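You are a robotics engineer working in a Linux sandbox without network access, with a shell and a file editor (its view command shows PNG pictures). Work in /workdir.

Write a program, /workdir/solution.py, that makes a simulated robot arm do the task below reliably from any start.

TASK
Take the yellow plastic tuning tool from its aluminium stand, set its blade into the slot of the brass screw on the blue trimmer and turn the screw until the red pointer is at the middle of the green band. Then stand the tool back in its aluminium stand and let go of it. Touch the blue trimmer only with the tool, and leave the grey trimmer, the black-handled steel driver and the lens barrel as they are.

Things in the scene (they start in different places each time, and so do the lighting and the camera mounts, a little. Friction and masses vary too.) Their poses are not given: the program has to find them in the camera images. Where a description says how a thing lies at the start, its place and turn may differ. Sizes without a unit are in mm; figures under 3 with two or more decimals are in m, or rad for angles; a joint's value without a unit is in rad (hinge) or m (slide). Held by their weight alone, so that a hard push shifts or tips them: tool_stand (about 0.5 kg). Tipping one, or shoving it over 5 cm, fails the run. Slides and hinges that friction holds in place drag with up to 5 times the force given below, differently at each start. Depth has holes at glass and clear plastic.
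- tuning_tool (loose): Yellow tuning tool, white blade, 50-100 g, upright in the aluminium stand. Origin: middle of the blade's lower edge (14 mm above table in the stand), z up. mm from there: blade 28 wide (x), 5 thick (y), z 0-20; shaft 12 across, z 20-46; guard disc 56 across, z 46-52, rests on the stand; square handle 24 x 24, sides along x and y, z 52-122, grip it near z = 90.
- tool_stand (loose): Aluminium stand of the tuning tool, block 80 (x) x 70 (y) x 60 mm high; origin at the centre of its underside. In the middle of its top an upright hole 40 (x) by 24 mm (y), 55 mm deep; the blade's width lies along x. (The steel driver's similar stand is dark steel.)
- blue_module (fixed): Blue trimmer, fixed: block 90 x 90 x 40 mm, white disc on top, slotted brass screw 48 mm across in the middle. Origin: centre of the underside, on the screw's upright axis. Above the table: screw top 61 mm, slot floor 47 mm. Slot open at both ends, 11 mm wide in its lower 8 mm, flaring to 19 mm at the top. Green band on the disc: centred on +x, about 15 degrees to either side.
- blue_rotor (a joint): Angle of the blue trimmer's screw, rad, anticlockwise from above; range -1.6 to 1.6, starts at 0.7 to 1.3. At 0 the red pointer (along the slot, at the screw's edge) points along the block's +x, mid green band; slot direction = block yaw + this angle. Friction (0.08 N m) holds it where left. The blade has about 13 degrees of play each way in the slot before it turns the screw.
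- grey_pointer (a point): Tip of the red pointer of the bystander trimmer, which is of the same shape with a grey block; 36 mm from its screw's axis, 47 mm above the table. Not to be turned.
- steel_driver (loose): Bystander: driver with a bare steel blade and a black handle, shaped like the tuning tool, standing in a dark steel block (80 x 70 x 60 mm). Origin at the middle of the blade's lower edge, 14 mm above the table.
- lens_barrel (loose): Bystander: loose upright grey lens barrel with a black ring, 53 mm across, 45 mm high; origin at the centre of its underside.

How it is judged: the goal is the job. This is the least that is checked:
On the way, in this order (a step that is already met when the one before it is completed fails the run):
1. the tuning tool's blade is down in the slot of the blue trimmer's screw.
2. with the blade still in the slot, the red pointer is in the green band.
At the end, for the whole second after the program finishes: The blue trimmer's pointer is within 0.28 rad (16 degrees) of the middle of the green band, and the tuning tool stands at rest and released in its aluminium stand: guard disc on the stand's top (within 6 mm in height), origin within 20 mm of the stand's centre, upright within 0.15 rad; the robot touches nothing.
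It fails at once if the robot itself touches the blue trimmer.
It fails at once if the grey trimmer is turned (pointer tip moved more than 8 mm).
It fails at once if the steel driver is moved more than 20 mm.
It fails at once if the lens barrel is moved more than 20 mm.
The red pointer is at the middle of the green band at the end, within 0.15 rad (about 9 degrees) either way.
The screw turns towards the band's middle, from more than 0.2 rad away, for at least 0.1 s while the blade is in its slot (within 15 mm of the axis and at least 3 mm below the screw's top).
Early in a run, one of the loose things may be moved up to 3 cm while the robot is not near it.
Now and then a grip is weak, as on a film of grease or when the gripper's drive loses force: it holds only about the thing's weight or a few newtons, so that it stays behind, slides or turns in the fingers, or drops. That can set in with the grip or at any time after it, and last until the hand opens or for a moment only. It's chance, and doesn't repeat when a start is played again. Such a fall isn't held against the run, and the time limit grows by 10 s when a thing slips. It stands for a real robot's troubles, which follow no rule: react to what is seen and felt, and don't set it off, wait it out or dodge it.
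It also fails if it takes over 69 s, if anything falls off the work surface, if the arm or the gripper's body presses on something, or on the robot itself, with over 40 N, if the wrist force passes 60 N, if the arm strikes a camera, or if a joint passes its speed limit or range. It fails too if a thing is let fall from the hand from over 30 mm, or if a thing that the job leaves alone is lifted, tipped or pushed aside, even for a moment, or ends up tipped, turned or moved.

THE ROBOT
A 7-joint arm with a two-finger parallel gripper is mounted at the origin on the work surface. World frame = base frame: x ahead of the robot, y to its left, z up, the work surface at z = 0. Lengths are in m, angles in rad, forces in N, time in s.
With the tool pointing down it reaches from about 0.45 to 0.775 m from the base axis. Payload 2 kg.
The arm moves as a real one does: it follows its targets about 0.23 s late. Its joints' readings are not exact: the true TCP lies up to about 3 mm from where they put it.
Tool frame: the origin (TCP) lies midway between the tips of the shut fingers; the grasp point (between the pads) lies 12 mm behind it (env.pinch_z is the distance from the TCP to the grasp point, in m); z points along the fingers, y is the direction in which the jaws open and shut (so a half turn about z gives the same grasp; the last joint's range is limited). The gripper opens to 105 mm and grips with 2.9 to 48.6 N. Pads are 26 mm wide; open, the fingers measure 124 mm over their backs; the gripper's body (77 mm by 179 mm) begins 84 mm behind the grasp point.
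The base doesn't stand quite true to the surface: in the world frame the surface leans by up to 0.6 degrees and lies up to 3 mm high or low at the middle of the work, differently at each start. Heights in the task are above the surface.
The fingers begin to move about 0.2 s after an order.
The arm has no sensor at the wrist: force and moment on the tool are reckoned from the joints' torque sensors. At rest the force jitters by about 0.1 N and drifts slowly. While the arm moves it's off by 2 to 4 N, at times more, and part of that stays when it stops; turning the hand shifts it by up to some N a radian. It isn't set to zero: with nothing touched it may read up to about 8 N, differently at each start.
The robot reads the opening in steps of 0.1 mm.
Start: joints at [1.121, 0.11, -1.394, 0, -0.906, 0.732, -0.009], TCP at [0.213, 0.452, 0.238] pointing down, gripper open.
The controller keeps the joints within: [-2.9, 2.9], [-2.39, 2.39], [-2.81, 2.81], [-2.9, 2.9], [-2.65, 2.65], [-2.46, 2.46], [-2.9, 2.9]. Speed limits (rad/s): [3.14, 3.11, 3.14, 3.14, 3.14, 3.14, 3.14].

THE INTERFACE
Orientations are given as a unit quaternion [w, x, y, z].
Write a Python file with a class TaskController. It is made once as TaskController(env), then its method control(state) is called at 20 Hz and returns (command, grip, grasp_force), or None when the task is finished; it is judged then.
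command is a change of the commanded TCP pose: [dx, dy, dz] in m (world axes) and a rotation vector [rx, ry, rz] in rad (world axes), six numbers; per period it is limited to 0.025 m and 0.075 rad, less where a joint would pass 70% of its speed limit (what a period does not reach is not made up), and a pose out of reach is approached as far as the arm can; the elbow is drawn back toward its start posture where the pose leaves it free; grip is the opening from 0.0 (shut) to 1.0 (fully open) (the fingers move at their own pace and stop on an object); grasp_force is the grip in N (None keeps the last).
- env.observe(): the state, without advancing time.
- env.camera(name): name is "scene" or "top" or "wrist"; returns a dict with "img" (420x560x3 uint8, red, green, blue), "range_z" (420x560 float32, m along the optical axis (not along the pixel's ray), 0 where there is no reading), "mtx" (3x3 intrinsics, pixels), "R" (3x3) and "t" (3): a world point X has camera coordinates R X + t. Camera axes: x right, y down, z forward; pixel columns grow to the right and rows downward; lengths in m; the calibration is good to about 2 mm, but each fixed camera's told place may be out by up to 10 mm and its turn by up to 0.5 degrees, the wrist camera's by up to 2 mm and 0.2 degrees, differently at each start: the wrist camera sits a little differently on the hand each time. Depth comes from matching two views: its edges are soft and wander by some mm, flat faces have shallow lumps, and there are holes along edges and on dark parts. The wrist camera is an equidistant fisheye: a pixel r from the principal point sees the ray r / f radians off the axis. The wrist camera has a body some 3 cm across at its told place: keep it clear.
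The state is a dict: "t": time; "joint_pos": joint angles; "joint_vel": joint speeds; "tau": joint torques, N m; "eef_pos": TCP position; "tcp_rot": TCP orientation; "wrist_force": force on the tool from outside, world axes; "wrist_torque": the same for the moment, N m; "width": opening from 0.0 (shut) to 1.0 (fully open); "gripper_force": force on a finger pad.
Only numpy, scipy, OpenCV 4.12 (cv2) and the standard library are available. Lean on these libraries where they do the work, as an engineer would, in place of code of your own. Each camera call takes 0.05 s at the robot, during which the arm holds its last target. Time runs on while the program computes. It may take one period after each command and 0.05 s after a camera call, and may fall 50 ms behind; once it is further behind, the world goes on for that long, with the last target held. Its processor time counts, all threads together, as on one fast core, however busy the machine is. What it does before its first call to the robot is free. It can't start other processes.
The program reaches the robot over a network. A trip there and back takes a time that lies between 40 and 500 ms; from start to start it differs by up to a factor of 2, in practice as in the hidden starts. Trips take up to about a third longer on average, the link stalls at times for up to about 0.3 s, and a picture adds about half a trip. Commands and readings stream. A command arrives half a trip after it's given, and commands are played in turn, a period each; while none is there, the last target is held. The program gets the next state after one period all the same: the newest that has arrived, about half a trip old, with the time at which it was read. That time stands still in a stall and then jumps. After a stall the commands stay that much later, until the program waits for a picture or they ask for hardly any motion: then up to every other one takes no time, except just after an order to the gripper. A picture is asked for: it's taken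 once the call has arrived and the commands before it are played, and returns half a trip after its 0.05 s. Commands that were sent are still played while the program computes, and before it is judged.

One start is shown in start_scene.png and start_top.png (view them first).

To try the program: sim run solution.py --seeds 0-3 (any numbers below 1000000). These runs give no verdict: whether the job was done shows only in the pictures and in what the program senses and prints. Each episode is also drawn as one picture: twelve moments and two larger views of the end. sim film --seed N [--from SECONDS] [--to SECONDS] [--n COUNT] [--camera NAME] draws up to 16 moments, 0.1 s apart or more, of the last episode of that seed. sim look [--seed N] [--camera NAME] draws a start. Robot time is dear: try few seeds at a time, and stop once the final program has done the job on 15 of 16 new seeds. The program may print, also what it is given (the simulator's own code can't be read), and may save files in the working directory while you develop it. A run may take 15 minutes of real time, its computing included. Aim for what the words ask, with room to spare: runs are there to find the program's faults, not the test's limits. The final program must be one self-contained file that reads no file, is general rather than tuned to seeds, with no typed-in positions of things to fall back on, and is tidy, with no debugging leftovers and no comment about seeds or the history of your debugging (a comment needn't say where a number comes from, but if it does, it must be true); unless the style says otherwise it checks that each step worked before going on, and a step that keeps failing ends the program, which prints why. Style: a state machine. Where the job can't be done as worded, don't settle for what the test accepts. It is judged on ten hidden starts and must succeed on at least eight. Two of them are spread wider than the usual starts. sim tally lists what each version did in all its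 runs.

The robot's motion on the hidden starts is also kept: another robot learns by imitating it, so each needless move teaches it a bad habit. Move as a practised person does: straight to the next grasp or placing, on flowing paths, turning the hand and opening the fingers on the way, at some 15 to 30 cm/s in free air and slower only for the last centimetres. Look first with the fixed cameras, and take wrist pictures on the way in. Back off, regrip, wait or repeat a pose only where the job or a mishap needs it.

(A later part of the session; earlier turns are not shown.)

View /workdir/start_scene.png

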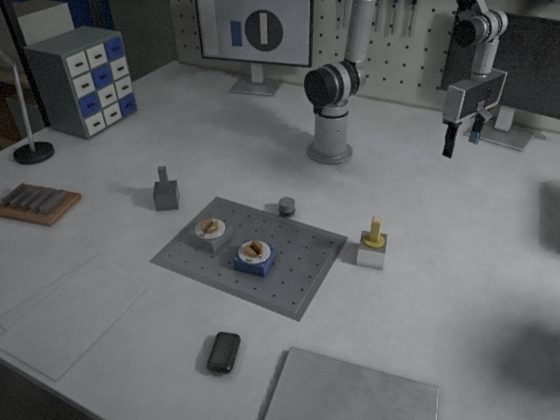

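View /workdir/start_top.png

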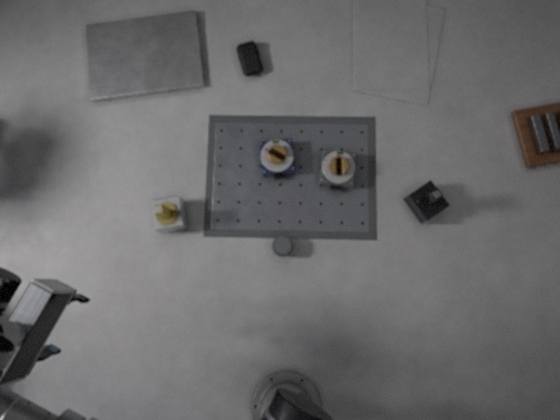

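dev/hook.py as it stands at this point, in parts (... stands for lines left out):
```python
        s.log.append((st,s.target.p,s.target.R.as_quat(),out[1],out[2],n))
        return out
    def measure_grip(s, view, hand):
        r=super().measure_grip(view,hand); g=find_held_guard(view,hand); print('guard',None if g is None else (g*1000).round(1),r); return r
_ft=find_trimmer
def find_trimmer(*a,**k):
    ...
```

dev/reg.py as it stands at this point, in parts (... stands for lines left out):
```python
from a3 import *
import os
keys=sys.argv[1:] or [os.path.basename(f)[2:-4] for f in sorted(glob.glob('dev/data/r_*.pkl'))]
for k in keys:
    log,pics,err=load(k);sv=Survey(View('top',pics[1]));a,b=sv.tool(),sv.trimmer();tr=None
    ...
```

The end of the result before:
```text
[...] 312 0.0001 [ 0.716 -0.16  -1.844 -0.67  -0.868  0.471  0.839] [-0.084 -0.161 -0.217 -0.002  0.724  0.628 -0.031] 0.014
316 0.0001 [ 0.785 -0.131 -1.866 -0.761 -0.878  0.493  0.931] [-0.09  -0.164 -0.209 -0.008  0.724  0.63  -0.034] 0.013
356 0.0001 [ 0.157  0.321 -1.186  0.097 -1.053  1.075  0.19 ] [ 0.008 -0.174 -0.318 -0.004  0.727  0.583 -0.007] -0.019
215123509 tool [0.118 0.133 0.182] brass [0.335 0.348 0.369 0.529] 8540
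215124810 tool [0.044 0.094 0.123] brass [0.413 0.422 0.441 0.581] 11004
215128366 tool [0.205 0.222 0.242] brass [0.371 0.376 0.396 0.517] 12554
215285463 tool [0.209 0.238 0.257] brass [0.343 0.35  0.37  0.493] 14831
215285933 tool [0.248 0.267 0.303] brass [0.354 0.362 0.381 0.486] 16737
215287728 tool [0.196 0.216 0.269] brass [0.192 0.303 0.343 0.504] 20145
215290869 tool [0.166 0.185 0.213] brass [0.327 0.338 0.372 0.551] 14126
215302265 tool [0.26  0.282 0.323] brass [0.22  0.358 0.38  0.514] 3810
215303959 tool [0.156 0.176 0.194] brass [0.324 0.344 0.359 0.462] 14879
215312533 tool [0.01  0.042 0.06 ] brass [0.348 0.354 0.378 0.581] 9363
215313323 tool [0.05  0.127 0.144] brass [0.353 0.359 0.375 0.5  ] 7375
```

```bash
cd /workdir; cp solution.py dev/v1_solution.py; cat > solution.py <<'E'
"""Tune the blue trimmer with the yellow tool, then stand the tool back in its stand.

A fixed camera gives rough places, and wrist pictures taken on the way in give exact ones.
The jaws close across the blade's thickness, which centres the blade for the slot, and the
wrist camera stays on the pointer's side, so that the pointer can be read during the turn.
"""
from dataclasses import dataclass
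from functools import cached_property
from itertools import product

import cv2
import numpy as np
from scipy.optimize import least_squares
from scipy.spatial.transform import Rotation

cv2.setNumThreads(1)

PERIOD = 0.05
UP = np.array([0.0, 0.0, 1.0])

# The tool, measured from the blade's lower edge.
GUARD_BOTTOM, GUARD_TOP, GUARD_RADIUS = 0.046, 0.052, 0.028
HANDLE_TOP, HANDLE_WIDTH, CAP_WIDTH = 0.122, 0.024, 0.017
BLADE_SIZE, SHAFT_RADIUS = np.array([0.028, 0.005, 0.020]), 0.006
GRIP_HEIGHT = 0.086
# The stand and the trimmer, measured from the table.
STAND_TOP, STAND_SIZE = 0.060, (0.080, 0.070)
SEATED_TIP = STAND_TOP - GUARD_BOTTOM
DISC_TOP, DISC_RADIUS = 0.043, 0.0435
SLOT_FLOOR = 0.047
BLADE_PLAY = 0.22

# The arm: each joint's axis, the step from it to the next joint, and its range.
JOINT_AXES = np.array([[0, 0, 1], [0, 1, 0], [0, -1, 0], [0, 0, 1], [0, -1, 0], [0, 1, 0], [0, 0, 1]], float)
LINKS = np.array([[0, 0.012, 0.2706], [0, 0, 0.3553], [0, 0, 0.3862], [0, -0.0075, 0],
                  [0, 0, 0.1134], [0, 0, 0.3268], [0, 0, 0]])
JOINT_RANGE = np.array([2.9, 2.39, 2.81, 2.9, 2.65, 2.46, 2.9])
# The hand, in its own frame: the middle of the front edge of the bracket that the wrist camera
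# sees, and boxes (opposite corners) around the fingertips, knuckles, body, camera and wrist.
FULL_OPENING, APPROACH_OPENING = 0.105, 0.060
BRACKET_EDGE = np.array([-0.0540, 0.0003, -0.1153])
HAND_BOXES = np.array([[[-0.013, -0.042, -0.040], [0.013, 0.042, 0.000]],
                       [[-0.015, -0.065, -0.095], [0.015, 0.065, -0.040]],
                       [[-0.039, -0.090, -0.175], [0.039, 0.090, -0.095]],
                       [[-0.092, -0.030, -0.200], [-0.030, 0.030, -0.110]],
                       [[-0.060, -0.060, -0.380], [0.060, 0.060, -0.175]]])

CRUISE, LOOK_SPEED, CREEP, ACCELERATION = 0.28, 0.12, 0.035, 0.6
TURN_RADIUS = 0.25          # a turn of one radian counts as this much path
CARRY_HEIGHT = 0.110        # of the blade's edge
TRANSFER_HEIGHT = 0.240     # of a tilted hand
GRIP_FORCE, CONTACT_FORCE = 40.0, 7.0
POINTER_TOLERANCE = 0.06


# ---------------------------------------------------------------- geometry

def wrap(angle, period=2 * np.pi):
    return (angle + period / 2) % period - period / 2


def nearest(angle, to, period):
    """The equivalent of an angle that is nearest to another."""
    return to + wrap(angle - to, period)


def heading(yaw):
    return np.array([np.cos(yaw), np.sin(yaw), 0.0])


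def bearing(vector):
    return float(np.arctan2(vector[1], vector[0]))


def flat(vector):
    return np.linalg.norm(vector[..., :2], axis=-1)


def at_height(point, z):
    return np.array([point[0], point[1], z])


@dataclass
class Pose:
    p: np.ndarray
    R: Rotation

    def __mul__(self, other):
        return Pose(self.to_world(other.p), self.R * other.R)

    def inv(self):
        return Pose(self.to_local(np.zeros(3)), self.R.inv())

    def to_world(self, points):
        return points @ self.R.as_matrix().T + self.p

    def to_local(self, points):
        return (points - self.p) @ self.R.as_matrix()

    def shifted(self, offset):
        return Pose(self.p + offset, self.R)

    def raised_to(self, z):
        return Pose(at_height(self.p, z), self.R)

    @property
    def yaw(self):
        return bearing(self.R.as_matrix()[:, 0])

    @property
    def axis(self):
        return self.R.as_matrix()[:, 2]


def upright(point, yaw):
    return Pose(np.array(point, float), Rotation.from_rotvec(yaw * UP))


def pitched(point, angle):
    return Pose(np.array(point, float), Rotation.from_rotvec([0.0, angle, 0.0]))


def box_distance(points, low, high):
    """Signed distance of points from a box."""
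    beyond = np.maximum(low - points, points - high)
    return np.linalg.norm(np.maximum(beyond, 0), axis=-1) + np.minimum(beyond.max(-1), 0)


def tool_distance(points):
    """Signed distance of points, in the tool's frame, from its handle, guard and shaft."""
    half, section = HANDLE_WIDTH / 2, np.c_[flat(points), points[:, 2]]
    return np.min([box_distance(points, [-half, -half, GUARD_TOP], [half, half, HANDLE_TOP]),
                   box_distance(section, [-GUARD_RADIUS, GUARD_BOTTOM], [GUARD_RADIUS, GUARD_TOP]),
                   box_distance(section, [-SHAFT_RADIUS, BLADE_SIZE[2]], [SHAFT_RADIUS, GUARD_BOTTOM])], axis=0)


def hand_clearance(hand, obstacles, table):
    """The least gap between the hand and the table or any of the obstacle points."""
    corners = np.array([list(product(*box.T)) for box in HAND_BOXES]).reshape(-1, 3)
    gaps = box_distance(hand.to_local(obstacles)[:, None], HAND_BOXES[:, 0], HAND_BOXES[:, 1])
    return gaps.min(initial=hand.to_world(corners)[:, 2].min() - table)


# ---------------------------------------------------------------- pictures

class View:
    """One picture, with its world points and colour measures."""
    _rays = {}

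    def __init__(self, name, shot, shift=0.0):
        self.name, self.image = name, shot["img"].astype(np.float32)
        self.K, self.R = shot["mtx"], shot["R"]
        self.origin = -self.R.T @ shot["t"] + shift
        self.depth = shot["range_z"]
        self.valid = self.depth > 0

    @cached_property
    def points(self):
        if self.name not in self._rays:
            rows, cols = np.indices(self.depth.shape)
            x, y = (cols - self.K[0, 2]) / self.K[0, 0], (rows - self.K[1, 2]) / self.K[1, 1]
            angle = np.hypot(x, y) + 1e-9
            stretch = np.tan(angle) / angle if self.name == "wrist" else 1.0
            self._rays[self.name] = np.dstack([x * stretch, y * stretch, np.ones_like(x)]).astype(np.float32)
        return cv2.transform(self._rays[self.name] * self.depth[..., None], np.c_[self.R.T, self.origin])

    def sample(self, layer, points):
        """Values of an image layer where a two-dimensional array of world points is seen."""
        x, y, z = np.moveaxis((points - self.origin) @ self.R.T, -1, 0)
        off_axis = np.hypot(x, y) + 1e-9
        scale = np.arctan2(off_axis, z) / off_axis if self.name == "wrist" else 1 / z
        cols, rows = x * scale * self.K[0, 0] + self.K[0, 2], y * scale * self.K[1, 1] + self.K[1, 2]
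        return cv2.remap(layer, cols.astype(np.float32), rows.astype(np.float32), cv2.INTER_LINEAR,
                         borderMode=cv2.BORDER_REPLICATE)

    def around(self, centre, radius):
        """Mask of the points near an upright line, leaving out those right before the lens."""
        x, y = (self.points[..., i] - np.float32(centre[i]) for i in range(2))
        return (self.depth > 0.13) & (x * x + y * y < radius ** 2)

    @cached_property
    def light(self):
        return cv2.transform(self.image, np.ones((1, 3))) + 30

    @cached_property
    def chroma(self):
        """Shares of red, green and blue, balanced so that the (mostly grey) scene is neutral."""
        sparse = self.image[::6, ::6].reshape(-1, 3) + 1
        tint = np.median(sparse / sparse.mean(1, keepdims=True), axis=0)
        return [layer / (gain * self.light) for layer, gain in zip(cv2.split(self.image), tint)]

    @cached_property
    def yellow(self):
        r, g, b = self.chroma
        return np.minimum(r, g) - b

    @cached_property
    def blue(self):
        r, _, b = self.chroma
        return b - r

    @cached_property
    def red(self):
        r, g, b = self.chroma
        return np.minimum(r - g, r - 2 * g + b)

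    @cached_property
    def green(self):
        r, g, b = self.chroma
        return g - np.maximum(r, b)

    @cached_property
    def warmth(self):
        """The hue of yellowish things, from 0 (lemon) to 1 (red); it tells the tool from brass."""
        r, g, b = self.chroma
        return (r - g) / np.maximum(r - b, 0.01)

    def coloured(self, warmth):
        return self.valid & (self.yellow > 0.06) & (self.warmth < warmth + 0.06)


def blobs(mask, least, bridge=3):
    """The connected parts of a mask with at least so many pixels, largest first."""
    joined = cv2.morphologyEx(mask.astype(np.uint8), cv2.MORPH_CLOSE, np.ones((bridge, bridge), np.uint8))
    _, labels, stats, _ = cv2.connectedComponentsWithStats(joined)
    areas = stats[1:, cv2.CC_STAT_AREA]
    parts = [mask & (labels == i + 1) for i in np.argsort(-areas)[:6] if areas[i] >= least]
    return [part for part in parts if part.sum() >= least / 2]


def polar(centre, radii, angles):
    rays = np.stack([np.cos(angles), np.sin(angles), np.zeros_like(angles)], -1)
    return centre + rays[:, None] * np.asarray(radii)[:, None]


def circle(radius):
    normals = polar(0.0, [1.0], np.radians(np.arange(0.0, 360.0, 3.0)))[:, 0]
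    return radius * normals, normals


def square(width):
    normals = np.repeat([heading(k * np.pi / 2) for k in range(4)], 9, axis=0)
    along = np.tile(np.linspace(-0.35, 0.35, 9), 4)[:, None] * np.cross(UP, normals)
    return width * (normals / 2 + along), normals


def fit_outline(view, layer, outline, pose, contrast, hidden=None):
    """Slide and turn a flat outline (points, normals) onto the edge where a colour measure rises outward.

    Returns the pose and the share of the outline that lies on such an edge.
    """
    points, normals = outline
    size = np.linalg.norm(points[0])
    sensitivity = np.c_[normals[:, :2], np.cross(points, normals)[:, 2] / size]
    for reach in (0.004, 0.002, 0.002):
        steps = np.arange(-reach - 0.002, reach + 0.0021, 0.0002)
        probes = pose.to_world(points[:, None] + steps[:, None] * normals[:, None])
        light = view.sample(view.light, probes)
        profile = view.sample(layer, probes) * light / light.mean(1, keepdims=True)
        level = cv2.blur(profile, (9, 1))[:, 4:-4]
        rise = level[:, 12:] - level[:, :-12]
        found = rise.max(1) > contrast
        if hidden is not None:
            found &= view.sample(hidden.astype(np.float32), probes).max(1) == 0
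        if found.sum() < 8:
            return pose, 0.0
        rows, gap = sensitivity[found], steps[10:-10][rise[found].argmax(1)]
        weight = np.ones(len(gap))
        for _ in range(6):
            move = np.linalg.solve((rows.T * weight) @ rows + 1e-3 * np.eye(3), (rows.T * weight) @ gap)
            miss = rows @ move - gap
            weight = 1 / (1 + (miss / 0.0006) ** 2)
        pose = pose * upright([move[0], move[1], 0.0], move[2] / size)
    return pose, np.sum(np.abs(miss) < 0.001) / len(points)


def rectangle(points):
    """Centre, long and short side, and direction of the long side, of points seen from above."""
    centre, size, angle = cv2.minAreaRect(np.ascontiguousarray(points[:, :2], np.float32) * 1000)
    yaw = np.radians(angle) + (np.pi / 2 if size[1] > size[0] else 0.0)
    return np.array(centre) / 1000, max(size) / 1000, min(size) / 1000, wrap(yaw, np.pi)


class Survey:
    """What a fixed camera shows of the work area, good to a centimetre or two."""

    def __init__(self, view):
        self.view = view
        x, y, z = cv2.split(view.points)
        reach = np.hypot(x, y)
        area = view.valid & (x > 0.15) & (reach > 0.3) & (reach < 0.9)
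        ground = view.points[::4, ::4][area[::4, ::4]]
        rows = np.c_[ground[:, :2], np.ones(len(ground))]
        plane = np.array([0.0, 0.0, np.median(ground[:, 2])])
        for band in (0.02, 0.01, 0.006):
            close = np.abs(rows @ plane - ground[:, 2]) < band
            plane = np.linalg.lstsq(rows[close], ground[close, 2], rcond=None)[0]
        self.height = z - plane[0] * x - plane[1] * y - plane[2]
        self.area = area & (self.height < 0.17)

    def obstacles(self):
        raised = self.area & (self.height > 0.02)
        return np.c_[self.view.points[raised][:, :2], self.height[raised]]

    def stand(self):
        """Pose on the table under the upright tool; its yaw is only a first guess."""
        view = self.view
        for part in blobs(self.area & (view.yellow > 0.06) & (self.height > 0.045), 30):
            if np.percentile(self.height[part], 90) > 0.09:
                centre = np.median(view.points[part], axis=0)
                block = view.around(centre, 0.062) & (self.height > 0.04) & (self.height < 0.15)
                return upright(at_height(centre, 0.0), wrap(rectangle(view.points[block])[3], np.pi / 2))
        return None

    def trimmer(self):
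        """Pose on the table under the brass screw that has blue around it, turned along its slot."""
        view = self.view
        brass = self.area & (view.blue < -0.06) & (self.height > 0.03) & (self.height < 0.08)
        screws = [view.points[part].mean(0) for part in blobs(brass, 30, bridge=9)]
        screws = [screw for screw in screws if not np.any(view.around(screw, 0.025) & self.area & (self.height > 0.1))]
        scores = [np.percentile(view.blue[view.around(screw, 0.065) & (self.height > 0.015)], 92) for screw in screws]
        if not screws or max(scores) < 0.035:
            return None
        centre = screws[int(np.argmax(scores))]
        angles = np.linspace(0, np.pi, 36, endpoint=False)
        shade = view.sample(view.light, polar(centre, np.linspace(-0.02, 0.02, 17), angles)).mean(1)
        return upright(at_height(centre, 0.0), angles[shade.argmin()])

    def spot(self, warmth):
        """Where the tool's colour is."""
        parts = blobs(self.area & self.view.coloured(warmth), 25)
        return np.median(self.view.points[parts[0]], axis=0) if parts else None


def bracket_edge(view, hand):
    """Where the wrist picture puts the middle of the bracket's front edge, in the hand's frame."""
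    points = hand.to_local(view.points[view.valid & (view.depth < 0.075)])
    points = points[(points[:, 0] < -0.04) & (np.abs(points[:, 1]) < 0.02)]
    if len(points) < 1000:
        return BRACKET_EDGE
    front = np.percentile(points[:, 0], 3)
    return np.array([front, np.percentile(points[:, 1], [5, 95]).mean(),
                     np.median(points[points[:, 0] < front + 0.004, 2])])


def find_stand(view, near):
    """Pose of the stand's underside, from the outline of its top."""
    z = view.points[..., 2]
    for part in blobs(view.around(near, 0.11) & (np.abs(z - near[2] - STAND_TOP) < 0.016), 800):
        top = np.percentile(z[part], 35)
        for face in blobs(part & (z > top - 0.005), 800)[:1]:
            centre, length, width, yaw = rectangle(view.points[face])
            if abs(length - STAND_SIZE[0]) < 0.008 and abs(width - STAND_SIZE[1]) < 0.008:
                return upright(at_height(centre, top - STAND_TOP), yaw)
    return None


def find_standing_tool(view, stand):
    """Pose of the tool seated upright in the stand, from the pale cap on its handle."""
    z = view.points[..., 2]
    crown = view.around(stand.p, 0.03) & (np.abs(z - stand.p[2] - SEATED_TIP - HANDLE_TOP) < 0.005)
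    if crown.sum() < 200:
        return None
    guess = np.median(view.points[crown], axis=0)
    cap, support = max((fit_outline(view, view.yellow, square(CAP_WIDTH), upright(guess, stand.yaw + turn), 0.02)
                        for turn in (0.0, -0.45, 0.45)), key=lambda fit: fit[1])
    if support < 0.5:
        return None
    return upright(cap.p - HANDLE_TOP * UP, nearest(cap.yaw, stand.yaw, np.pi / 2))


def find_fallen_tool(view, near, warmth):
    """Pose of the tool however it lies, by fitting its shape to the points of its colour."""
    mask = view.coloured(warmth) & view.around(near, 0.25) & (view.points[..., 2] < 0.15)
    parts = blobs(mask, 400, bridge=7)
    if not parts:
        return None
    points = view.points[cv2.erode(parts[0].astype(np.uint8), np.ones((3, 3), np.uint8)) > 0].astype(float)
    if len(points) < 200:
        return None
    points = points[::1 + len(points) // 300]
    middle = points.mean(0)
    long_axis = np.linalg.svd(points - middle, full_matrices=False)[2][0]

    def fit(axis, roll):
        tilt = Rotation.align_vectors([axis], [UP])[0]
        start = Pose(middle - 0.008 * UP, tilt) * upright(np.zeros(3), roll - bearing(axis))

        def pose(x):
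            return start * Pose(x[:3], Rotation.from_rotvec(30 * x[3:])) * upright(-0.075 * UP, 0.0)

        result = least_squares(lambda x: tool_distance(pose(x).to_local(points)), np.zeros(6),
                               loss="soft_l1", f_scale=0.001, x_scale=0.005, max_nfev=25)
        return np.mean(np.abs(result.fun) < 0.0015), pose(result.x)

    support, tool = max((fit(axis, roll) for axis in (long_axis, -long_axis, UP) for roll in (0.0, np.pi / 4)),
                        key=lambda result: result[0])
    if support < 0.7:
        return None
    # The handle is square, so only the blade shows which way the tool is rolled.
    nearby = view.points[view.around(tool.p, 0.04)]
    corner = BLADE_SIZE * [0.5, 0.5, 1.0]
    return max((tool, tool * upright(np.zeros(3), np.pi / 2)),
               key=lambda pose: np.sum(box_distance(pose.to_local(nearby), corner * [-1, -1, 0], corner) < 0.002))


def find_held_guard(view, hand, warmth):
    """Centre of the guard disc's underside in the hand's frame, from the arc that shows past the bracket."""
    seen = view.coloured(warmth) & view.around(hand.p, 0.055) & (view.depth > 0.17) & (view.depth < 0.26)
    parts = blobs(seen, 60)
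    if not parts:
        return None
    points = hand.to_local(view.points[parts[0]])
    guess = [np.percentile(points[:, 0], 2) + GUARD_RADIUS, 0.0, np.median(points[:, 2]) + GUARD_TOP - GUARD_BOTTOM]
    rim, support = fit_outline(view, -view.yellow, circle(GUARD_RADIUS), hand * upright(guess, 0.0), 0.03,
                               hidden=view.valid & (view.depth < 0.15))
    return hand.to_local(rim.p) if support > 0.1 else np.array(guess)


@dataclass
class Trimmer:
    base: np.ndarray
    band: float
    pointer: float

    @property
    def error(self):
        return wrap(self.pointer - self.band)


def fit_disc(view, base):
    """Refine a trimmer's base point from the rim of its white disc."""
    hidden = view.valid & (view.points[..., 2] > base[2] + DISC_TOP + 0.03)
    disc, support = fit_outline(view, -view.chroma[0], circle(DISC_RADIUS), upright(base + DISC_TOP * UP, 0.0),
                                0.05, hidden)
    return disc.p - DISC_TOP * UP, support


def mark_direction(view, layer, centre, radii):
    """Direction from the screw's axis to a coloured mark."""
    angles = np.radians(np.arange(360.0))
    strength = view.sample(layer, polar(centre, radii, angles)).mean(1)
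    if strength.max() < 0.03:
        return None
    offset = wrap(angles - angles[strength.argmax()])
    weight = np.clip(strength / strength.max() - 0.3, 0, 0.3) * (np.abs(offset) < 0.65)
    return wrap(angles[strength.argmax()] + np.average(offset, weights=weight))


def read_pointer(view, base):
    return mark_direction(view, view.red, base + SLOT_FLOOR * UP, np.linspace(0.028, 0.033, 6))


def find_trimmer(view, near):
    """The blue trimmer, if it is in open view."""
    z = view.points[..., 2]
    for block in blobs(view.around(near, 0.1) & (z > near[2] + 0.025) & (z < near[2] + 0.075), 2000):
        screws = blobs(block & (view.blue < -0.07) & (view.red < 0.03), 200, bridge=21)
        if not screws or np.mean(view.blue[block] > 0.06) < 0.03:
            continue
        centre = rectangle(view.points[screws[0]])[0]
        ring = block & view.around(centre, 0.039) & ~view.around(centre, 0.029)
        if ring.sum() < 200:
            continue
        base, support = fit_disc(view, at_height(centre, np.median(z[ring]) - DISC_TOP))
        band = mark_direction(view, view.green, base + DISC_TOP * UP, np.linspace(0.036, 0.039, 4))
        pointer = read_pointer(view, base)
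        if support > 0.45 and band is not None and pointer is not None:
            return Trimmer(base, band, pointer)
    return None


# ---------------------------------------------------------------- paths

def rounded(corners, rounding, straight):
    """A dense line through corners that are cut by curves, leaving the last `straight` metres uncut."""
    curve = [corners[:1]]
    u = np.linspace(0, 1, 25)[:, None]
    for i in range(1, len(corners) - 1):
        last, corner, after = curve[-1][-1], corners[i], corners[i + 1]
        back, ahead = np.linalg.norm(last - corner) + 1e-9, np.linalg.norm(after - corner) + 1e-9
        spare = ahead - straight if i == len(corners) - 2 else ahead / 2
        entry = corner + (last - corner) * min(1.0, rounding / back)
        leave = corner + (after - corner) * np.clip(spare, 0.0, rounding) / ahead
        curve.append((1 - u) ** 2 * entry + 2 * u * (1 - u) * corner + u ** 2 * leave)
    return np.vstack(curve + [corners[-1:]])


def plan_path(previous, start, goals, end_speed=0.0, creep=0.0, rounding=0.03):
    """Poses, one per period, that carry on from the last two and pass the goals on rounded corners.

    The last `creep` metres are taken slowly.
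    """
    poses = [previous, start, *goals]
    turns = np.array([pose.R.as_quat() for pose in poses])
    turns[1:] *= np.cumprod(np.sign(np.sum(turns[1:] * turns[:-1], axis=1)))[:, None]
    before, *corners = np.c_[[pose.p for pose in poses], 2 * TURN_RADIUS * turns]
    velocity = (corners[0] - before) / PERIOD
    speed = np.linalg.norm(velocity)
    if speed > 0.04:
        room = np.linalg.norm(corners[1] - corners[0])
        corners.insert(1, corners[0] + velocity * min(0.12, 0.3 * room / speed))
    curve = rounded(np.array(corners), rounding, creep)
    along = np.r_[0, np.cumsum(np.linalg.norm(np.diff(curve, axis=0), axis=1))]
    if along[-1] < 2e-4:
        return goals[-1:]
    marks, step = np.linspace(0, along[-1], max(8, int(along[-1] / 0.002)), retstep=True)
    curve = np.column_stack([np.interp(marks, along, column) for column in curve.T])

    bend = np.r_[0, np.linalg.norm(np.diff(curve, 2, axis=0), axis=1), 0] / step ** 2
    limit = np.minimum(CRUISE, np.sqrt(1.5 * ACCELERATION / (bend + 1e-6)))
    limit[marks > along[-1] - creep] = CREEP
    limit[0], limit[-1] = speed, end_speed
    gain = 2 * ACCELERATION * marks
    speeding_up = np.minimum.accumulate(limit ** 2 - gain) + gain
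    slowing_down = np.minimum.accumulate((limit ** 2 + gain)[::-1])[::-1] - gain
    pace = np.sqrt(np.maximum(np.minimum(speeding_up, slowing_down), 0.0))
    times = np.r_[0, np.cumsum(2 * step / (pace[1:] + pace[:-1]))]
    ticks = np.linspace(0, times[-1], int(np.ceil(times[-1] / PERIOD)) + 1)[1:]
    samples = np.column_stack([np.interp(ticks, times, column) for column in curve.T])
    return [Pose(sample[:3], Rotation.from_quat(sample[3:])) for sample in samples]


def look_pose(origin, spot, final_yaw):
    """Tool pose, on the way from origin to spot, from which the wrist camera sees the spot past the bracket."""
    def place(share, side):
        yaw = origin.yaw + share * wrap(final_yaw - origin.yaw)
        return spot - 0.055 * heading(yaw) + side * heading(yaw + np.pi / 2), yaw

    def length(point, yaw):
        return (np.hypot(flat(point - origin.p), TURN_RADIUS * wrap(yaw - origin.yaw))
                + 1.15 * np.hypot(flat(spot - point), TURN_RADIUS * wrap(final_yaw - yaw)))

    places = [place(*choice) for choice in product(np.linspace(0.3, 1.0, 8), np.linspace(-0.045, 0.045, 7))]
    return upright(*min(places, key=lambda choice: length(*choice)))


class Arm:
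    """The arm's kinematics, for the moves with a tilted hand that a fallen tool needs."""

    def __init__(self, rest):
        self.rest = np.array(rest)

    @staticmethod
    def forward(joints):
        """The hand's pose, the joints' places and the Jacobian."""
        point, frame, places, axes = np.zeros(3), np.eye(3), [], []
        for axis, link, angle in zip(JOINT_AXES, LINKS, joints):
            places.append(point)
            axes.append(frame @ axis)
            frame = frame @ cv2.Rodrigues(axis * angle)[0]
            point = point + frame @ link
        places, axes = np.array(places), np.array(axes)
        return Pose(point, Rotation.from_matrix(frame)), places, np.c_[np.cross(axes, point - places), axes].T

    def solve(self, goal):
        """The joints nearest the start posture that reach the goal in comfort, or None."""
        joints = np.r_[bearing(goal.p), self.rest[1:]]
        for _ in range(30):
            hand, places, jacobian = self.forward(joints)
            miss = np.r_[goal.p - hand.p, (goal.R * hand.R.inv()).as_rotvec()]
            inverse = np.linalg.pinv(jacobian)
            step = inverse @ miss + 0.5 * (np.eye(7) - inverse @ jacobian) @ (self.rest - joints)
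            if np.abs(step).max() < 0.005:
                in_range = np.all(np.abs(joints) < JOINT_RANGE - 0.15)
                bent = joints[2] < -0.45 and joints[5] - joints[4] > 0.6
                return joints if in_range and bent and places[2:, 2].min() > 0.15 else None
            joints = wrap(joints + step / max(1.0, np.abs(step).max() / 0.5))
        return None

    def route(self, joints, goal):
        """Poses, high over the table, that lead to the goal without winding a joint past its range."""
        end = self.solve(goal)
        if end is None:
            return [goal]
        count = 2 + int(np.abs(end - joints).max() / 0.4)
        poses = [self.forward(between)[0] for between in np.linspace(joints, end, count)[1:-1]]
        return [pose.raised_to(max(pose.p[2], TRANSFER_HEIGHT)) for pose in poses] + [goal]

    def reaches(self, hand):
        return self.solve(hand) is not None and self.solve(hand.raised_to(TRANSFER_HEIGHT)) is not None


def plan_rescue(arm, tool, seat, pinch, near_tool, near_stand, table):
    """A grip on the fallen tool with which it can be both picked up and stood in its seat.

    The quarter turn that rights the tool is shared between the hand's tilts at the two ends.
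    Returns the hand's pose on the tool and the tool's pose in the seat, or None.
    """
    grips = []
    for quarter, lean, rise in product(range(4), np.radians(np.arange(-75, 76, 7.5)), (0.0, 0.004, 0.007)):
        grip = upright(GRIP_HEIGHT * UP, quarter * np.pi / 2) * pitched(np.zeros(3), np.pi + lean) * upright(pinch * UP, 0)
        hand = (tool * grip).shifted(rise * UP)
        tilt = np.arccos(np.clip(-hand.axis[2], -1, 1))
        if tilt < 1.0:
            grips.append((max(tilt + 0.25, abs(lean)) + 0.1 * tilt + 10 * rise, hand))
    for _, hand in sorted(grips, key=lambda option: option[0]):
        if hand_clearance(hand, near_tool, table) < 0.004 or not arm.reaches(hand):
            continue
        grip = tool.inv() * hand
        seats = [seat * upright(np.zeros(3), half + turn) for turn in (0.0, 0.25, -0.25) for half in (0.0, np.pi)]
        for place in seats:
            if hand_clearance(place * grip, near_stand, table) > 0.02 and arm.reaches(place * grip):
                return grip, place
    return None


# ---------------------------------------------------------------- the job

class Failure(Exception):
    """A step keeps failing."""


class TaskController:
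    """A state machine. Each state is a generator that yields commands and returns the next state.

    survey > view_tool > grasp_tool > lift_tool > carry_to_trimmer > insert_blade > turn_screw
    > withdraw_blade > carry_to_stand > seat_tool > release_tool > view_tool > (end)

    A weak grip is renewed where the tool can stand (the stand or the slot). A dropped tool is
    brought back to the stand by search_tool > rescue_tool > seat_tool, and the job goes on from there.
    """

    def __init__(self, env):
        self.env = env
        # A grip is the hand's pose in the tool's frame. Sitting a little back shows more of the guard.
        self.sound_grip = pitched([-0.0015, 0.0, GRIP_HEIGHT - env.pinch_z], np.pi)
        self.grip = self.sound_grip
        self.opening = FULL_OPENING
        self.sensed = self.hand = self.target = self.previous = self.arm = None
        self.mount = self.mount_error = None
        self.stand = self.tool = self.seat = self.warmth = self.obstacles = None
        self.rough_trimmer = self.trimmer = None
        self.play = BLADE_PLAY
        self.slipped = self.tuned = False
        self.tries = {}
        self.action = self.survey()

    def control(self, state):
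        self.sensed = state
        self.hand = Pose(np.array(state["eef_pos"]), Rotation.from_quat(state["tcp_rot"], scalar_first=True))
        if self.target is None:
            self.target = self.previous = self.hand
            self.arm = Arm(state["joint_pos"])
        while self.action is not None:
            try:
                return next(self.action), self.opening / FULL_OPENING, GRIP_FORCE
            except StopIteration as finished:
                self.action = finished.value and finished.value()
            except Failure as failure:
                print(f"Giving up: {failure}.")
                self.action = None
        return None

    def retry(self, problem, most=3):
        self.tries[problem] = self.tries.get(problem, 0) + 1
        if self.tries[problem] > most:
            raise Failure(problem)
        print(f"{self.sensed['t']:.1f} s: {problem}")

    # ------------------------------------------------------------ sensing

    def width(self):
        return self.sensed["width"] * FULL_OPENING

    def holding(self):
        return abs(self.width() - HANDLE_WIDTH) < 0.003 and self.sensed["gripper_force"] > GRIP_FORCE / 2

    def grip_failed(self):
        return not self.holding()

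    def dropped(self):
        return self.width() < HANDLE_WIDTH - 0.006

    def arrived(self):
        return (np.linalg.norm(self.hand.p - self.target.p) < 0.003
                and (self.hand.R * self.target.R.inv()).magnitude() < 0.02)

    def contact_watch(self):
        """A test, to be asked each period, that turns true once something pushes the hand up."""
        forces = []

        def touched():
            forces.append(self.sensed["wrist_force"][2])
            return forces[-1] - np.median(forces[-14:]) > CONTACT_FORCE

        return touched

    def held_tool(self):
        return self.target * self.grip.inv()

    def wrist_view(self):
        """A wrist picture, corrected for the camera's mounting error, and the hand's pose when it was taken."""
        shot = self.env.camera("wrist")
        camera = Pose(-shot["R"].T @ shot["t"], Rotation.from_matrix(shot["R"].T))
        if self.mount is None:
            self.mount = self.hand.inv() * camera
            self.mount_error = np.clip(BRACKET_EDGE - bracket_edge(View("wrist", shot), self.hand), -0.003, 0.003)
        hand = camera * self.mount.inv()
        return View("wrist", shot, hand.R.apply(self.mount_error)), hand

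    def fixed_view(self, camera):
        return Survey(View(camera, self.env.camera(camera)))

    def measure_grip(self, view, hand):
        """Read the grip from a wrist picture and note whether the tool has slid or swung in the fingers."""
        guard = find_held_guard(view, hand, self.warmth)
        if guard is None:
            self.slipped = True
            return
        pinch = self.env.pinch_z
        swung = abs(guard[0]) > 0.006
        swing = np.arctan2(guard[0], guard[2] + pinch) if swung else 0.0
        # The arc that shows is at the guard's near edge, which a swing raises or lowers.
        centre = [guard[0], 0.0, guard[2] - 0.75 * GUARD_RADIUS * np.sin(swing)]
        self.grip = (pitched(centre, np.pi + swing) * upright(-GUARD_BOTTOM * UP, 0.0)).inv()
        self.slipped = swung or abs(self.grip.p[2] - self.sound_grip.p[2]) > 0.006

    # ------------------------------------------------------------ moving

    def step_to(self, pose):
        self.previous, self.target = self.target, pose
        return np.r_[pose.p - self.previous.p, (pose.R * self.previous.R.inv()).as_rotvec()]

    def move(self, goals, until=lambda: False, **style):
        """Follow a path; returns False if `until` came true on the way."""
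        for pose in plan_path(self.previous, self.target, goals, **style):
            if until():
                return False
            yield self.step_to(pose)
        return True

    def wait(self, until, longest):
        for _ in range(round(longest / PERIOD)):
            if until():
                return True
            yield self.step_to(self.target)
        return False

    def transfer(self, goal, until=lambda: False):
        """Rise, swing the hand round to a very different pose high over the goal, and come to rest there."""
        high = self.target.raised_to(max(self.target.p[2], TRANSFER_HEIGHT))
        joints = self.arm.solve(high)
        route = self.arm.route(self.sensed["joint_pos"] if joints is None else joints, goal.raised_to(TRANSFER_HEIGHT))
        if not (yield from self.move([high, *route], until, rounding=0.06)):
            return False
        if not (yield from self.wait(self.arrived, 1.2)):
            # The controller drops motion that would be too fast for a joint; start afresh from where the arm is.
            self.target = self.previous = self.hand
            yield from self.move(route[-1:])
        return True

    def descend(self, goal, creep):
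        """Go over the goal and straight down to it; returns how far above it something stopped the hand."""
        touched = self.contact_watch()
        above = goal.raised_to(max(self.target.p[2] - 0.005, goal.p[2] + creep + 0.005))
        if (yield from self.move([above, goal], touched, creep=creep)):
            yield from self.wait(lambda: touched() or self.hand.p[2] < goal.p[2] + 0.004, 0.8)
            if not touched():
                return 0.0
        stop = max(self.hand.p[2], goal.p[2])
        while stop - self.target.p[2] > 1e-4:
            yield self.step_to(self.target.raised_to(min(stop, self.target.p[2] + 0.015)))
        self.previous = self.target
        return stop - goal.p[2]

    def lift(self, height, turn=0.0):
        """Start to lift the tool out of its place; returns whether it came along in a firm grip."""
        goal = Pose(self.target.p + height * UP, Rotation.from_rotvec(turn * UP) * self.target.R)
        yield from self.move([goal], self.grip_failed, end_speed=LOOK_SPEED)
        self.measure_grip(*self.wrist_view())
        return self.holding() and not self.slipped

    def close_fingers(self):
        self.opening, self.slipped = 0.0, False
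        return (yield from self.wait(self.holding, 1.2))

    def regrip(self, floor):
        """Stand the tool on the point below it, loosen the fingers around it and grip it afresh."""
        self.retry("the grip is weak", 5)
        if self.dropped():
            return False
        place = upright(floor, (self.hand * self.grip.inv()).yaw)
        self.previous = self.target
        yield from self.move([place.shifted(0.001 * UP) * self.grip], self.contact_watch(), creep=0.004)
        self.opening = HANDLE_WIDTH + 0.014
        yield from self.wait(lambda: self.width() > self.opening - 0.002, 1.0)
        self.grip = self.sound_grip
        yield from self.move([place * self.grip])
        return (yield from self.close_fingers())

    def slot_floor(self):
        return self.trimmer.base + SLOT_FLOOR * UP

    def stand_look(self):
        """The hand's pose for a picture of the tool in its stand."""
        origin = upright((self.target * self.sound_grip.inv()).p, self.stand.yaw)
        spot = self.stand.p + CARRY_HEIGHT * UP
        return (look_pose(origin, spot, self.stand.yaw) if flat(origin.p - spot) > 0.1
                else upright(spot - 0.055 * heading(self.stand.yaw), self.stand.yaw)) * self.sound_grip

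    # ------------------------------------------------------------ states

    def survey(self):
        self.wrist_view()
        for camera in ("top", "scene") * 2:
            survey = self.fixed_view(camera)
            self.stand, self.rough_trimmer = self.stand or survey.stand(), self.rough_trimmer or survey.trimmer()
            if self.stand and self.rough_trimmer:
                self.obstacles = survey.obstacles()
                return self.view_tool
            yield self.step_to(self.target)
        raise Failure("the fixed cameras do not show the tool and the blue trimmer")

    def view_tool(self):
        """Look at the tool in its stand: on the way to grasp it, or on leaving it at the end."""
        goals = [self.stand_look()]
        middle = (self.target.p + goals[0].p) / 2
        if flat(middle) < 0.42 and flat(goals[0].p - middle) > 0.15:
            halfway = Rotation.concatenate([self.target.R, goals[0].R]).mean()
            goals.insert(0, Pose(at_height(middle * 0.46 / flat(middle), middle[2]), halfway))
        self.opening = APPROACH_OPENING
        yield from self.move(goals, end_speed=0.0 if self.tuned else LOOK_SPEED, rounding=0.3)
        if self.tuned:
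            yield from self.wait(lambda: np.linalg.norm(self.hand.p - self.target.p) < 0.02, 0.5)
        view, _ = self.wrist_view()
        stand = find_stand(view, self.stand.p)
        tool = stand and find_standing_tool(view, stand)
        if not tool:
            self.retry("the wrist camera does not show the tool upright in its stand", 4)
            handle = view.around(self.stand.p, 0.12) & (view.yellow > 0.06) & (np.abs(view.points[..., 2] - 0.11) < 0.03)
            if handle.sum() < 100 and self.warmth is not None:
                return self.search_tool
            if handle.sum() >= 100:
                self.stand = upright(at_height(np.median(view.points[handle], axis=0), self.stand.p[2]), self.stand.yaw)
            else:
                self.stand = self.fixed_view("scene").stand() or self.stand
            yield from self.move([self.stand_look()])
            yield from self.wait(self.arrived, 0.6)
            return self.view_tool
        if self.tuned:
            print(f"Done: the pointer is {self.trimmer.error:+.2f} rad from the band's middle; the tool is in its stand.")
            return None
        self.tool = upright(tool.p, nearest(tool.yaw, bearing(tool.p) / 2, np.pi))
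        self.stand = upright(stand.p, nearest(stand.yaw, self.tool.yaw, np.pi))
        self.warmth = np.median(view.warmth[view.around(tool.p, GUARD_RADIUS) & (view.yellow > 0.06)])
        return self.grasp_tool

    def grasp_tool(self):
        self.grip = self.sound_grip
        goal = self.tool * self.grip
        if not (yield from self.move([goal.shifted(0.08 * UP), goal], self.contact_watch(), rounding=0.025, creep=0.004)):
            self.previous = self.target
        elif (yield from self.close_fingers()):
            return self.lift_tool
        self.retry("the fingers did not get hold of the handle", 4)
        return self.release_tool

    def lift_tool(self):
        if (yield from self.lift(0.07)):
            return self.carry_to_trimmer
        return self.lift_tool if (yield from self.regrip(self.tool.p)) else self.release_tool

    def carry_to_trimmer(self):
        now, rough = self.held_tool(), self.rough_trimmer
        height = self.stand.p[2] + CARRY_HEIGHT
        look = look_pose(now, at_height(rough.p, height), nearest(rough.yaw, bearing(rough.p) + 1.0, np.pi))
        if not (yield from self.move([now.raised_to(height) * self.grip, look * self.grip], self.dropped,
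                                     end_speed=LOOK_SPEED)):
            return self.search_tool
        view, hand = self.wrist_view()
        self.measure_grip(view, hand)
        if self.slipped and abs(self.grip.axis[0]) > 0.05:
            self.retry("the tool has swung in the fingers")
            return self.carry_to_stand
        self.trimmer = find_trimmer(view, at_height(rough.p, self.stand.p[2]))
        if not self.trimmer:
            self.retry("the wrist camera does not show the blue trimmer")
            yield from self.wait(self.arrived, 0.6)
            self.rough_trimmer = self.fixed_view("scene").trimmer() or rough
            return self.carry_to_trimmer
        return self.insert_blade

    def insert_blade(self):
        # With the hand's own axis on the screw's, the turn needs the last joint only.
        self.grip = Pose(self.grip.p * UP, self.grip.R)
        self.play = BLADE_PLAY
        place = upright(self.slot_floor() + 0.0015 * UP, self.trimmer.pointer)
        short = yield from self.descend(place * self.grip, creep=0.016)
        if self.dropped():
            return self.search_tool
        if short > 0.002:
            # Either the tool hangs lower in the fingers than it did, or the blade has missed the slot.
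            self.measure_grip(*self.wrist_view())
            if (self.hand * self.grip.inv()).p[2] > place.p[2] + 0.005:
                self.retry("the blade did not go into the slot")
                return self.carry_to_trimmer
        if self.slipped and not (yield from self.regrip(self.slot_floor())):
            return self.search_tool
        return self.turn_screw

    def turn_screw(self):
        """A long turn is checked just before its end, which gives the blade's real play for the rest."""
        sense = -np.sign(self.trimmer.error)
        turn = wrap(self.trimmer.band + sense * self.play - self.held_tool().yaw)
        early = 0.2 if abs(turn) > 0.5 else 0.0
        goal = Pose(self.target.p, Rotation.from_rotvec((turn - sense * early) * UP) * self.target.R)
        yield from self.move([goal], self.grip_failed, end_speed=0.4 * early)
        if not early:
            yield from self.wait(lambda: self.grip_failed() or abs(wrap(self.hand.yaw - goal.yaw)) < 0.025, 0.8)
        firm = self.holding()
        if not firm and not (yield from self.regrip(self.slot_floor())):
            return self.search_tool

        view, hand = self.wrist_view()
        base, support = fit_disc(view, self.trimmer.base)
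        pointer = read_pointer(view, base if support > 0.15 else self.trimmer.base)
        if pointer is None:
            self.retry("the wrist camera does not show the pointer")
            return self.withdraw_blade
        self.trimmer.pointer = pointer
        lead = abs(wrap((hand * self.grip.inv()).yaw - pointer))
        if lead > 0.6:
            self.retry("the screw does not follow the blade", 2)
            return self.withdraw_blade
        if not early and abs(self.trimmer.error) < POINTER_TOLERANCE:
            self.tuned = True
            return self.withdraw_blade
        if firm:
            self.play = lead
        if firm and not early:
            self.retry("the pointer is not yet at the middle of the band", 6)
        return self.turn_screw

    def withdraw_blade(self):
        slack = np.clip(wrap(self.trimmer.pointer - self.held_tool().yaw), -BLADE_PLAY, BLADE_PLAY)
        if (yield from self.lift(0.045, turn=0.6 * slack)):
            return self.carry_to_stand
        return self.withdraw_blade if (yield from self.regrip(self.slot_floor())) else self.search_tool

    def carry_to_stand(self):
        now = self.held_tool()
        height = self.stand.p[2] + CARRY_HEIGHT
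        look = look_pose(now, at_height(self.stand.p, height), self.stand.yaw)
        if not (yield from self.move([now.raised_to(height) * self.grip, look * self.grip], self.dropped,
                                     end_speed=LOOK_SPEED)):
            return self.search_tool
        view, hand = self.wrist_view()
        self.measure_grip(view, hand)
        stand = find_stand(view, self.stand.p)
        if not stand:
            self.retry("the wrist camera does not show the stand")
            self.stand = self.stand.shifted(-0.02 * heading(self.stand.yaw))
            return self.carry_to_stand
        self.stand = upright(stand.p, nearest(stand.yaw, self.stand.yaw, np.pi))
        self.seat = self.stand.shifted((SEATED_TIP + 0.0005) * UP)
        return self.seat_tool

    def seat_tool(self):
        """Lower the tool into the stand; with a doubtful grip, slowly and feeling for the hole."""
        for x, y in ((0, 0), (0, 7), (0, -7), (7, 0), (-7, 0), (7, 7), (-7, -7), (7, -7), (-7, 7)):
            place = self.seat * upright([x / 1000, y / 1000, 0.0], 0.0)
            short = yield from self.descend(place * self.grip, creep=0.052 if self.slipped else 0.008)
            if self.dropped():
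                return self.release_tool
            if short > 0.006 and not self.slipped:
                self.measure_grip(*self.wrist_view())
                short, self.slipped = (self.hand * self.grip.inv()).p[2] - place.p[2], True
            if short < 0.008:
                return self.release_tool
            self.retry("the blade did not go into the stand", 9)
            yield from self.move([(place * self.grip).shifted(0.058 * UP)])
        raise Failure("the tool does not go into its stand")

    def release_tool(self):
        self.opening = APPROACH_OPENING
        yield from self.wait(lambda: self.width() > HANDLE_WIDTH + 0.004, 1.2)
        self.grip = self.sound_grip
        if self.target.axis[2] > -0.97:
            yield from self.move([self.target.shifted(-0.04 * self.target.axis)], end_speed=LOOK_SPEED)
            yield from self.transfer(self.stand_look())
        elif self.target.p[2] < self.stand.p[2] + 0.13:
            yield from self.move([self.target.shifted(0.02 * UP)], end_speed=LOOK_SPEED)
        return self.view_tool

    def search_tool(self):
        """Find the dropped tool, and look until two pictures agree that it lies still."""
        self.retry("the tool has dropped", 3)
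        self.opening, self.grip, self.previous = APPROACH_OPENING, self.sound_grip, self.target
        spot, last = self.hand.p, None
        for camera in ("scene", "top") * 3:
            yaw = np.clip(self.held_tool().yaw, bearing(spot) - 1.0, bearing(spot) + 1.0)
            look = upright(at_height(spot - 0.08 * heading(yaw), 0.14), yaw) * self.grip
            if self.target.axis[2] > -0.97:
                yield from self.transfer(look)
            yield from self.move([self.target.raised_to(look.p[2]), look], rounding=0.05)
            yield from self.wait(self.arrived, 0.8)
            view, _ = self.wrist_view()
            tool = find_fallen_tool(view, spot, self.warmth)
            if tool and last and np.linalg.norm(tool.p - last.p) < 0.005:
                break
            last = tool
            found = tool.to_world(GUARD_TOP * UP) if tool else self.fixed_view(camera).spot(self.warmth)
            spot = spot if found is None else found
        else:
            raise Failure("the dropped tool cannot be found")
        if flat(tool.p - self.stand.p) < 0.02 and tool.axis[2] > 0.99:
            return self.view_tool

        table = self.stand.p[2]
        points = view.points[::3, ::3][view.around(spot, 0.3)[::3, ::3]]
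        points = points[(points[:, 2] > table + 0.012) & (points[:, 2] < 0.16)]
        points = points[tool_distance(tool.to_local(points)) > 0.012]
        self.stand = find_stand(view, self.stand.p) or self.stand
        others = self.obstacles[flat(self.obstacles - self.stand.p) > 0.09]
        plan = plan_rescue(self.arm, tool, self.stand.shifted((SEATED_TIP + 0.001) * UP), self.env.pinch_z,
                           points, others, table)
        if not plan:
            raise Failure("the dropped tool lies where it cannot be gripped safely")
        self.tool, (self.grip, self.seat) = tool, plan
        return self.rescue_tool

    def rescue_tool(self):
        goal = self.tool * self.grip
        yield from self.transfer(goal)
        short = yield from self.descend(goal, creep=0.015)
        if short > 0.004 or not (yield from self.close_fingers()):
            self.opening = APPROACH_OPENING
            yield from self.wait(lambda: self.width() > HANDLE_WIDTH + 0.01, 1.0)
            return self.search_tool
        self.slipped = True
        if not (yield from self.transfer(self.seat * self.grip, self.dropped)):
            return self.search_tool
        return self.seat_tool
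E
python3 - <<'E'
s=open('/workdir/dev/hook.py').read()
s=s.replace("r=super().measure_grip(view,hand); g=find_held_guard(view,hand); print('guard',None if g is None else (g*1000).round(1),r); return r","super().measure_grip(view,hand); g=find_held_guard(view,hand,s.warmth); print('guard',None if g is None else (g*1000).round(1),'SLIPPED' if s.slipped else '')")
s+='''_rp=read_pointer
def read_pointer(*a,**k):
    r=_rp(*a,**k); print('pointer',r and round(r,3),a[1].round(4)); return r
_ff=find_fallen_tool
def find_fallen_tool(*a,**k):
    r=_ff(*a,**k); print('fallen',r and (r.p.round(4),r.axis.round(3),r.R.as_matrix()[:,0].round(2))); return r
'''
open('/workdir/dev/hook.py','w').write(s)
E
cat > dev/reg.py <<'E'
from a3 import *
import os,time
def degrade(s,sat,gain):
    s=dict(s);im=s['img'].astype('f4');g=im.mean(2,keepdims=True);s['img']=np.clip((g+(im-g)*sat)*gain,0,255).astype('u1');return s
sat,gain=float(os.environ.get('SAT',1)),float(os.environ.get('GAIN',1));quiet=os.environ.get('Q')
keys=sys.argv[1:] or [os.path.basename(f)[2:-4] for f in sorted(glob.glob('dev/data/r_*.pkl'))]
for k in keys:
    log,pics,err=load(k);sv=Survey(View('top',degrade(pics[1],sat,gain)));a,b=sv.stand(),sv.trimmer();tr=None
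    if not(a and b): print(k,'SURVEY',a is None,b is None);sv=Survey(View('top',pics[1]));a,b=sv.stand(),sv.trimmer()
    if not quiet:print(k,err*1000,a.p[:2]*1000,round(a.yaw,2),b.p[:2]*1000,round(b.yaw,2))
    w=.3
    for s,v,h in list(views(k))[1:]:
        v=View('wrist',degrade(s,sat,gain),h.R.apply(err));o='';n=s['state'];g=''
        if n in('approach_tool','view_tool','release_tool','carry_to_stand'):
            st=find_stand(v,a.p);o=st and (st.p*1000,round(st.yaw,2))
            if st and n!='carry_to_stand':
                t=find_standing_tool(v,st);o=t and o+(t.p*1000,round(t.yaw,2))
                if t:w=np.median(v.warmth[v.around(t.p,.028)&(v.yellow>.06)])
        if n in('lift_tool','carry_to_trimmer','withdraw_blade','carry_to_stand'):g=find_held_guard(v,h,w);g=None if g is None else g*1000
        if n=='carry_to_trimmer': tr=find_trimmer(v,b.p);o=tr and (tr.base*1000,'%.3f %.3f'%(tr.band,tr.pointer))
        if n=='turn_screw' and tr: base,sup=fit_disc(v,tr.base);p=read_pointer(v,base);o=p and (base*1000,'%.2f err %.3f'%(sup,p-tr.band))
        if not quiet or o is None or g is None or (len(g) and (abs(g[0])>6 or abs(g[2]-29.5)>2)):print(k,'   %-18s'%n,g,o)
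E
python3 dev/reg.py; echo; SAT=0.65 GAIN=0.7 Q=1 python3 dev/reg.py
```

```text
215123509 [-0.1  0.8  1.1] [531.6 404.6] 0.26 [562.5 104.1] 0.61
215123509    approach_tool       (array([530.6, 417.7,   5.3]), 0.3, array([531.1, 416.9,  19.4]), 0.2)
215123509    carry_to_trimmer   [ 0.6  1.  30.2] (array([555.7, 105.4,   5.3]), '-0.485 0.610')
215123509    turn_screw          (array([555.4, 104.1,   5.3]), '0.52 err 0.404')
215123509    turn_screw          (array([556. , 104.4,   5.3]), '0.46 err 0.007')
215123509    carry_to_stand     [ 0.6  0.9 30.2] (array([529.5, 416.7,   4.4]), 0.31)
215123509    release_tool        (array([530.2, 416.5,   5.3]), 0.28, array([529.7, 418.8,  19.5]), 0.31)
215124810 [ 0.  -1.2  0.3] [ 500.4 -398.3] -0.11 [642.4 -67. ] 1.48
215124810    approach_tool       (array([ 511.7, -420.8,   -1.6]), -0.13, array([ 512.7, -421.3,   12.9]), -0.09)
215124810    carry_to_trimmer   [ 3.4  0.4 30.1] (array([646.1, -83.8,  -1.8]), '0.236 1.533')
215124810    turn_screw          (array([647.3, -83.4,  -1.8]), '0.57 err 0.387')
215124810    turn_screw          (array([647.5, -82.8,  -1.8]), '0.54 err -0.108')
215124810    turn_screw          (array([647.4, -83. ,  -1.8]), '0.56 err -0.106')
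215124810    turn_screw          (array([647.3, -83.1,  -1.8]), '0.56 err -0.105')
215124810    turn_screw          (array([647.3, -83.2,  -1.8]), '0.57 err -0.104')
215124810    turn_screw          (array([647.2, -83.3,  -1.8]), '0.57 err -0.064')
215128366 [-0.7  0.4 -0.4] [ 491.1 -291. ] -0.02 [656.6  75.5] 0.7
215128366    approach_tool       (array([ 489.4, -303.7,   -4.3]), -0.05, array([ 490.5, -305. ,   10.1]), -0.08)
215128366    approach_tool       (array([ 488.8, -303.4,   -4.5]), -0.05, array([ 490.2, -304.3,   10.1]), -0.08)
215128366    carry_to_trimmer   [ 2.   0.9 30.2] (array([644.7,  73.7,  -1.2]), '-0.051 0.699')
215128366    turn_screw          (array([645.7,  72.9,  -1.2]), '0.56 err 0.401')
215128366    turn_screw          (array([646. ,  73.3,  -1.2]), '0.56 err -0.010')
215128366    carry_to_stand     [ 2.   0.7 30.1] (array([ 488.6, -304.4,   -4.9]), -0.05)
215128366    release_tool        (array([ 487.3, -303. ,   -4.9]), -0.05, array([ 489.3, -303.6,    9.7]), -0.04)
215285463 [ 1.9  0.1 -1.3] [604.2 258.5] -0.04 [ 588.7 -119. ] 0.79
215285463    approach_tool       (array([614.1, 264.9,  -1.1]), -0.04, array([613.6, 266.7,  13.8]), -0.03)
215285463    lift_tool          [ 2.7  0.5 30.5] 
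215285463    lift_tool          [ 2.8  0.5 29.5] 
215285463    lift_tool          [ 3.1  0.5 30.3] 
215285463    lift_tool          [ 5.4  0.6 29. ] 
215285463    lift_tool          [14.   0.  29.3] 
215285463    lift_tool          [ 8.2  0.7 29.2] 
215285933 [ 0.9 -0.2  0.6] [492.7 228.4] 0.02 [ 600.1 -176.5] 1.31
215285933    approach_tool       (array([500. , 241. ,  -2.4]), -0.07, array([499.8, 243. ,  12. ]), -0.15)
215285933    lift_tool          [ 1.6  0.4 29.9] 
215285933    lift_tool          [ 2.3  0.4 29.5] 
215285933    lift_tool          [ 3.1  0.4 29.4] 
215285933    lift_tool          [ 3.7  0.5 29.6] 
215285933    lift_tool          [ 4.5  0.4 29.7] 
215285933    lift_tool          [ 5.   0.5 29.5] 
215287728 [ 1.2 -0.4 -1.7] [ 613.2 -256.9] -0.06 [604.9  31.2] 0.52
215287728    approach_tool       (array([ 625.1, -264.2,    1.7]), -0.05, array([ 628.3, -264.9,   16.1]), 0.0)
215287728    lift_tool          [ 3.   0.2 30.3] 
215287728    lift_tool          [ 3.9  0.2 29.7] 
215287728    lift_tool          [ 4.9  0.2 29.8] 
215287728    lift_tool          [14.7  0.  26.6] 
215287728    lift_tool          [ 6.9  0.2 27.7] 
215287728    lift_tool          [ 7.4  0.1 26.5] 
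215290869 [0.6 0.2 1. ] [ 494.2 -307.1] -0.43 [475.  177.1] 1.22
215290869    approach_tool       (array([ 504.4, -320.1,   -0.3]), -0.39, array([ 504.3, -316.9,   14.4]), -0.35)
215290869    lift_tool          [ 3.8  0.2 29.8] 
215290869    lift_tool          [ 3.   0.1 29.6] 
215290869    lift_tool          [ 3.9  0.1 29.5] 
215290869    lift_tool          [ 4.6  0.1 29.5] 
215290869    lift_tool          [ 5.5  0.1 29.4] 
215290869    lift_tool          [ 6.1  0.1 29. ] 
215302265 [0.6 0.3 0.5] [ 425.7 -338.7] -0.35 [ 519.2 -140.4] 0.79
215302265    approach_tool       (array([ 420.3, -351.7,    0.7]), -0.39, array([ 422. , -353.2,   15. ]), -0.43)
215302265    lift_tool          [ 3.4 -0.  30.3] 
215302265    carry_to_trimmer   [ 2.8 -0.  30.4] (array([ 506.1, -145.6,    0.3]), '-0.009 0.731')
215303959 [ 0.6 -1.1 -0.1] [456.  153.3] -0.17 [ 480.6 -138.9] 0.96
215303959    approach_tool       (array([465.8, 162.1,   0.4]), -0.17, array([467.6, 163.1,  15.2]), -0.24)
215303959    lift_tool          [ 2.7  0.1 30. ] 
215303959    lift_tool          [ 3.8  0.1 29.6] 
215303959    lift_tool          [ 4.5  0.1 29.8] 
215303959    lift_tool          [ 5.2  0.2 29.8] 
215303959    lift_tool          [ 5.3  0.2 29.8] 
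215303959    lift_tool          [ 6.2  0.2 29.9] 
215312533 [-0.4 -1.6 -1.2] [ 431.2 -353.6] 0.11 [589.1 120.2] 1.22
215312533    approach_tool       (array([ 434.1, -361.5,   -0.6]), 0.06, array([ 437. , -363.2,   13.8]), 0.01)
215312533    lift_tool          [ 3.2  0.6 30.1] 
215312533    lift_tool          [ 4.   0.6 29.7] 
215312533    lift_tool          [ 4.6  0.7 29.7] 
215312533    lift_tool          [ 5.2  0.6 29.7] 
215312533    lift_tool          [ 5.8  0.6 29.7] 
215312533    lift_tool          [ 6.   0.6 29.7] 
215313323 [ 0.3 -1.2 -0. ] [483.5 316.4] -0.28 [684.6  26.7] 0.96
215313323    approach_tool       (array([488.8, 329.7,  -1.9]), -0.24, array([490.3, 330.6,  12.7]), -0.16)
215313323    lift_tool          [ 2.7 -0.  30.3] 
215313323    carry_to_trimmer   [ 2.4 -0.1 30.2] (array([682.4,  29.9,  -1.4]), '-0.035 0.943')
215313323    turn_screw          (array([681.3,  30.3,  -1.4]), '0.57 err 0.385')
215313323    turn_screw          (array([681.2,  30.8,  -1.4]), '0.58 err 0.003')
215313323    withdraw_blade     [ 2.8 -0.1 30.2] 
215313323    carry_to_stand     [ 2.7 -0.2 30.2] (array([487.3, 330. ,  -3.1]), -0.23)
215313323    release_tool        (array([488.4, 330. ,  -2.1]), -0.25, array([489.1, 330.4,  12.7]), -0.25)

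215285463    lift_tool          [14.2  0.  27.8] 
215285463    lift_tool          [ 7.9  0.6 27.8] 
215287728    lift_tool          [ 6.7  0.2 27.6] 
215287728    lift_tool          [ 7.3  0.1 26.5] 
215290869 SURVEY False True
215290869    lift_tool          [ 6.1  0.1 29.2] 
215303959    lift_tool          [ 6.1  0.2 29.6] 
215312533    lift_tool          [ 6.   0.6 29.5]
```

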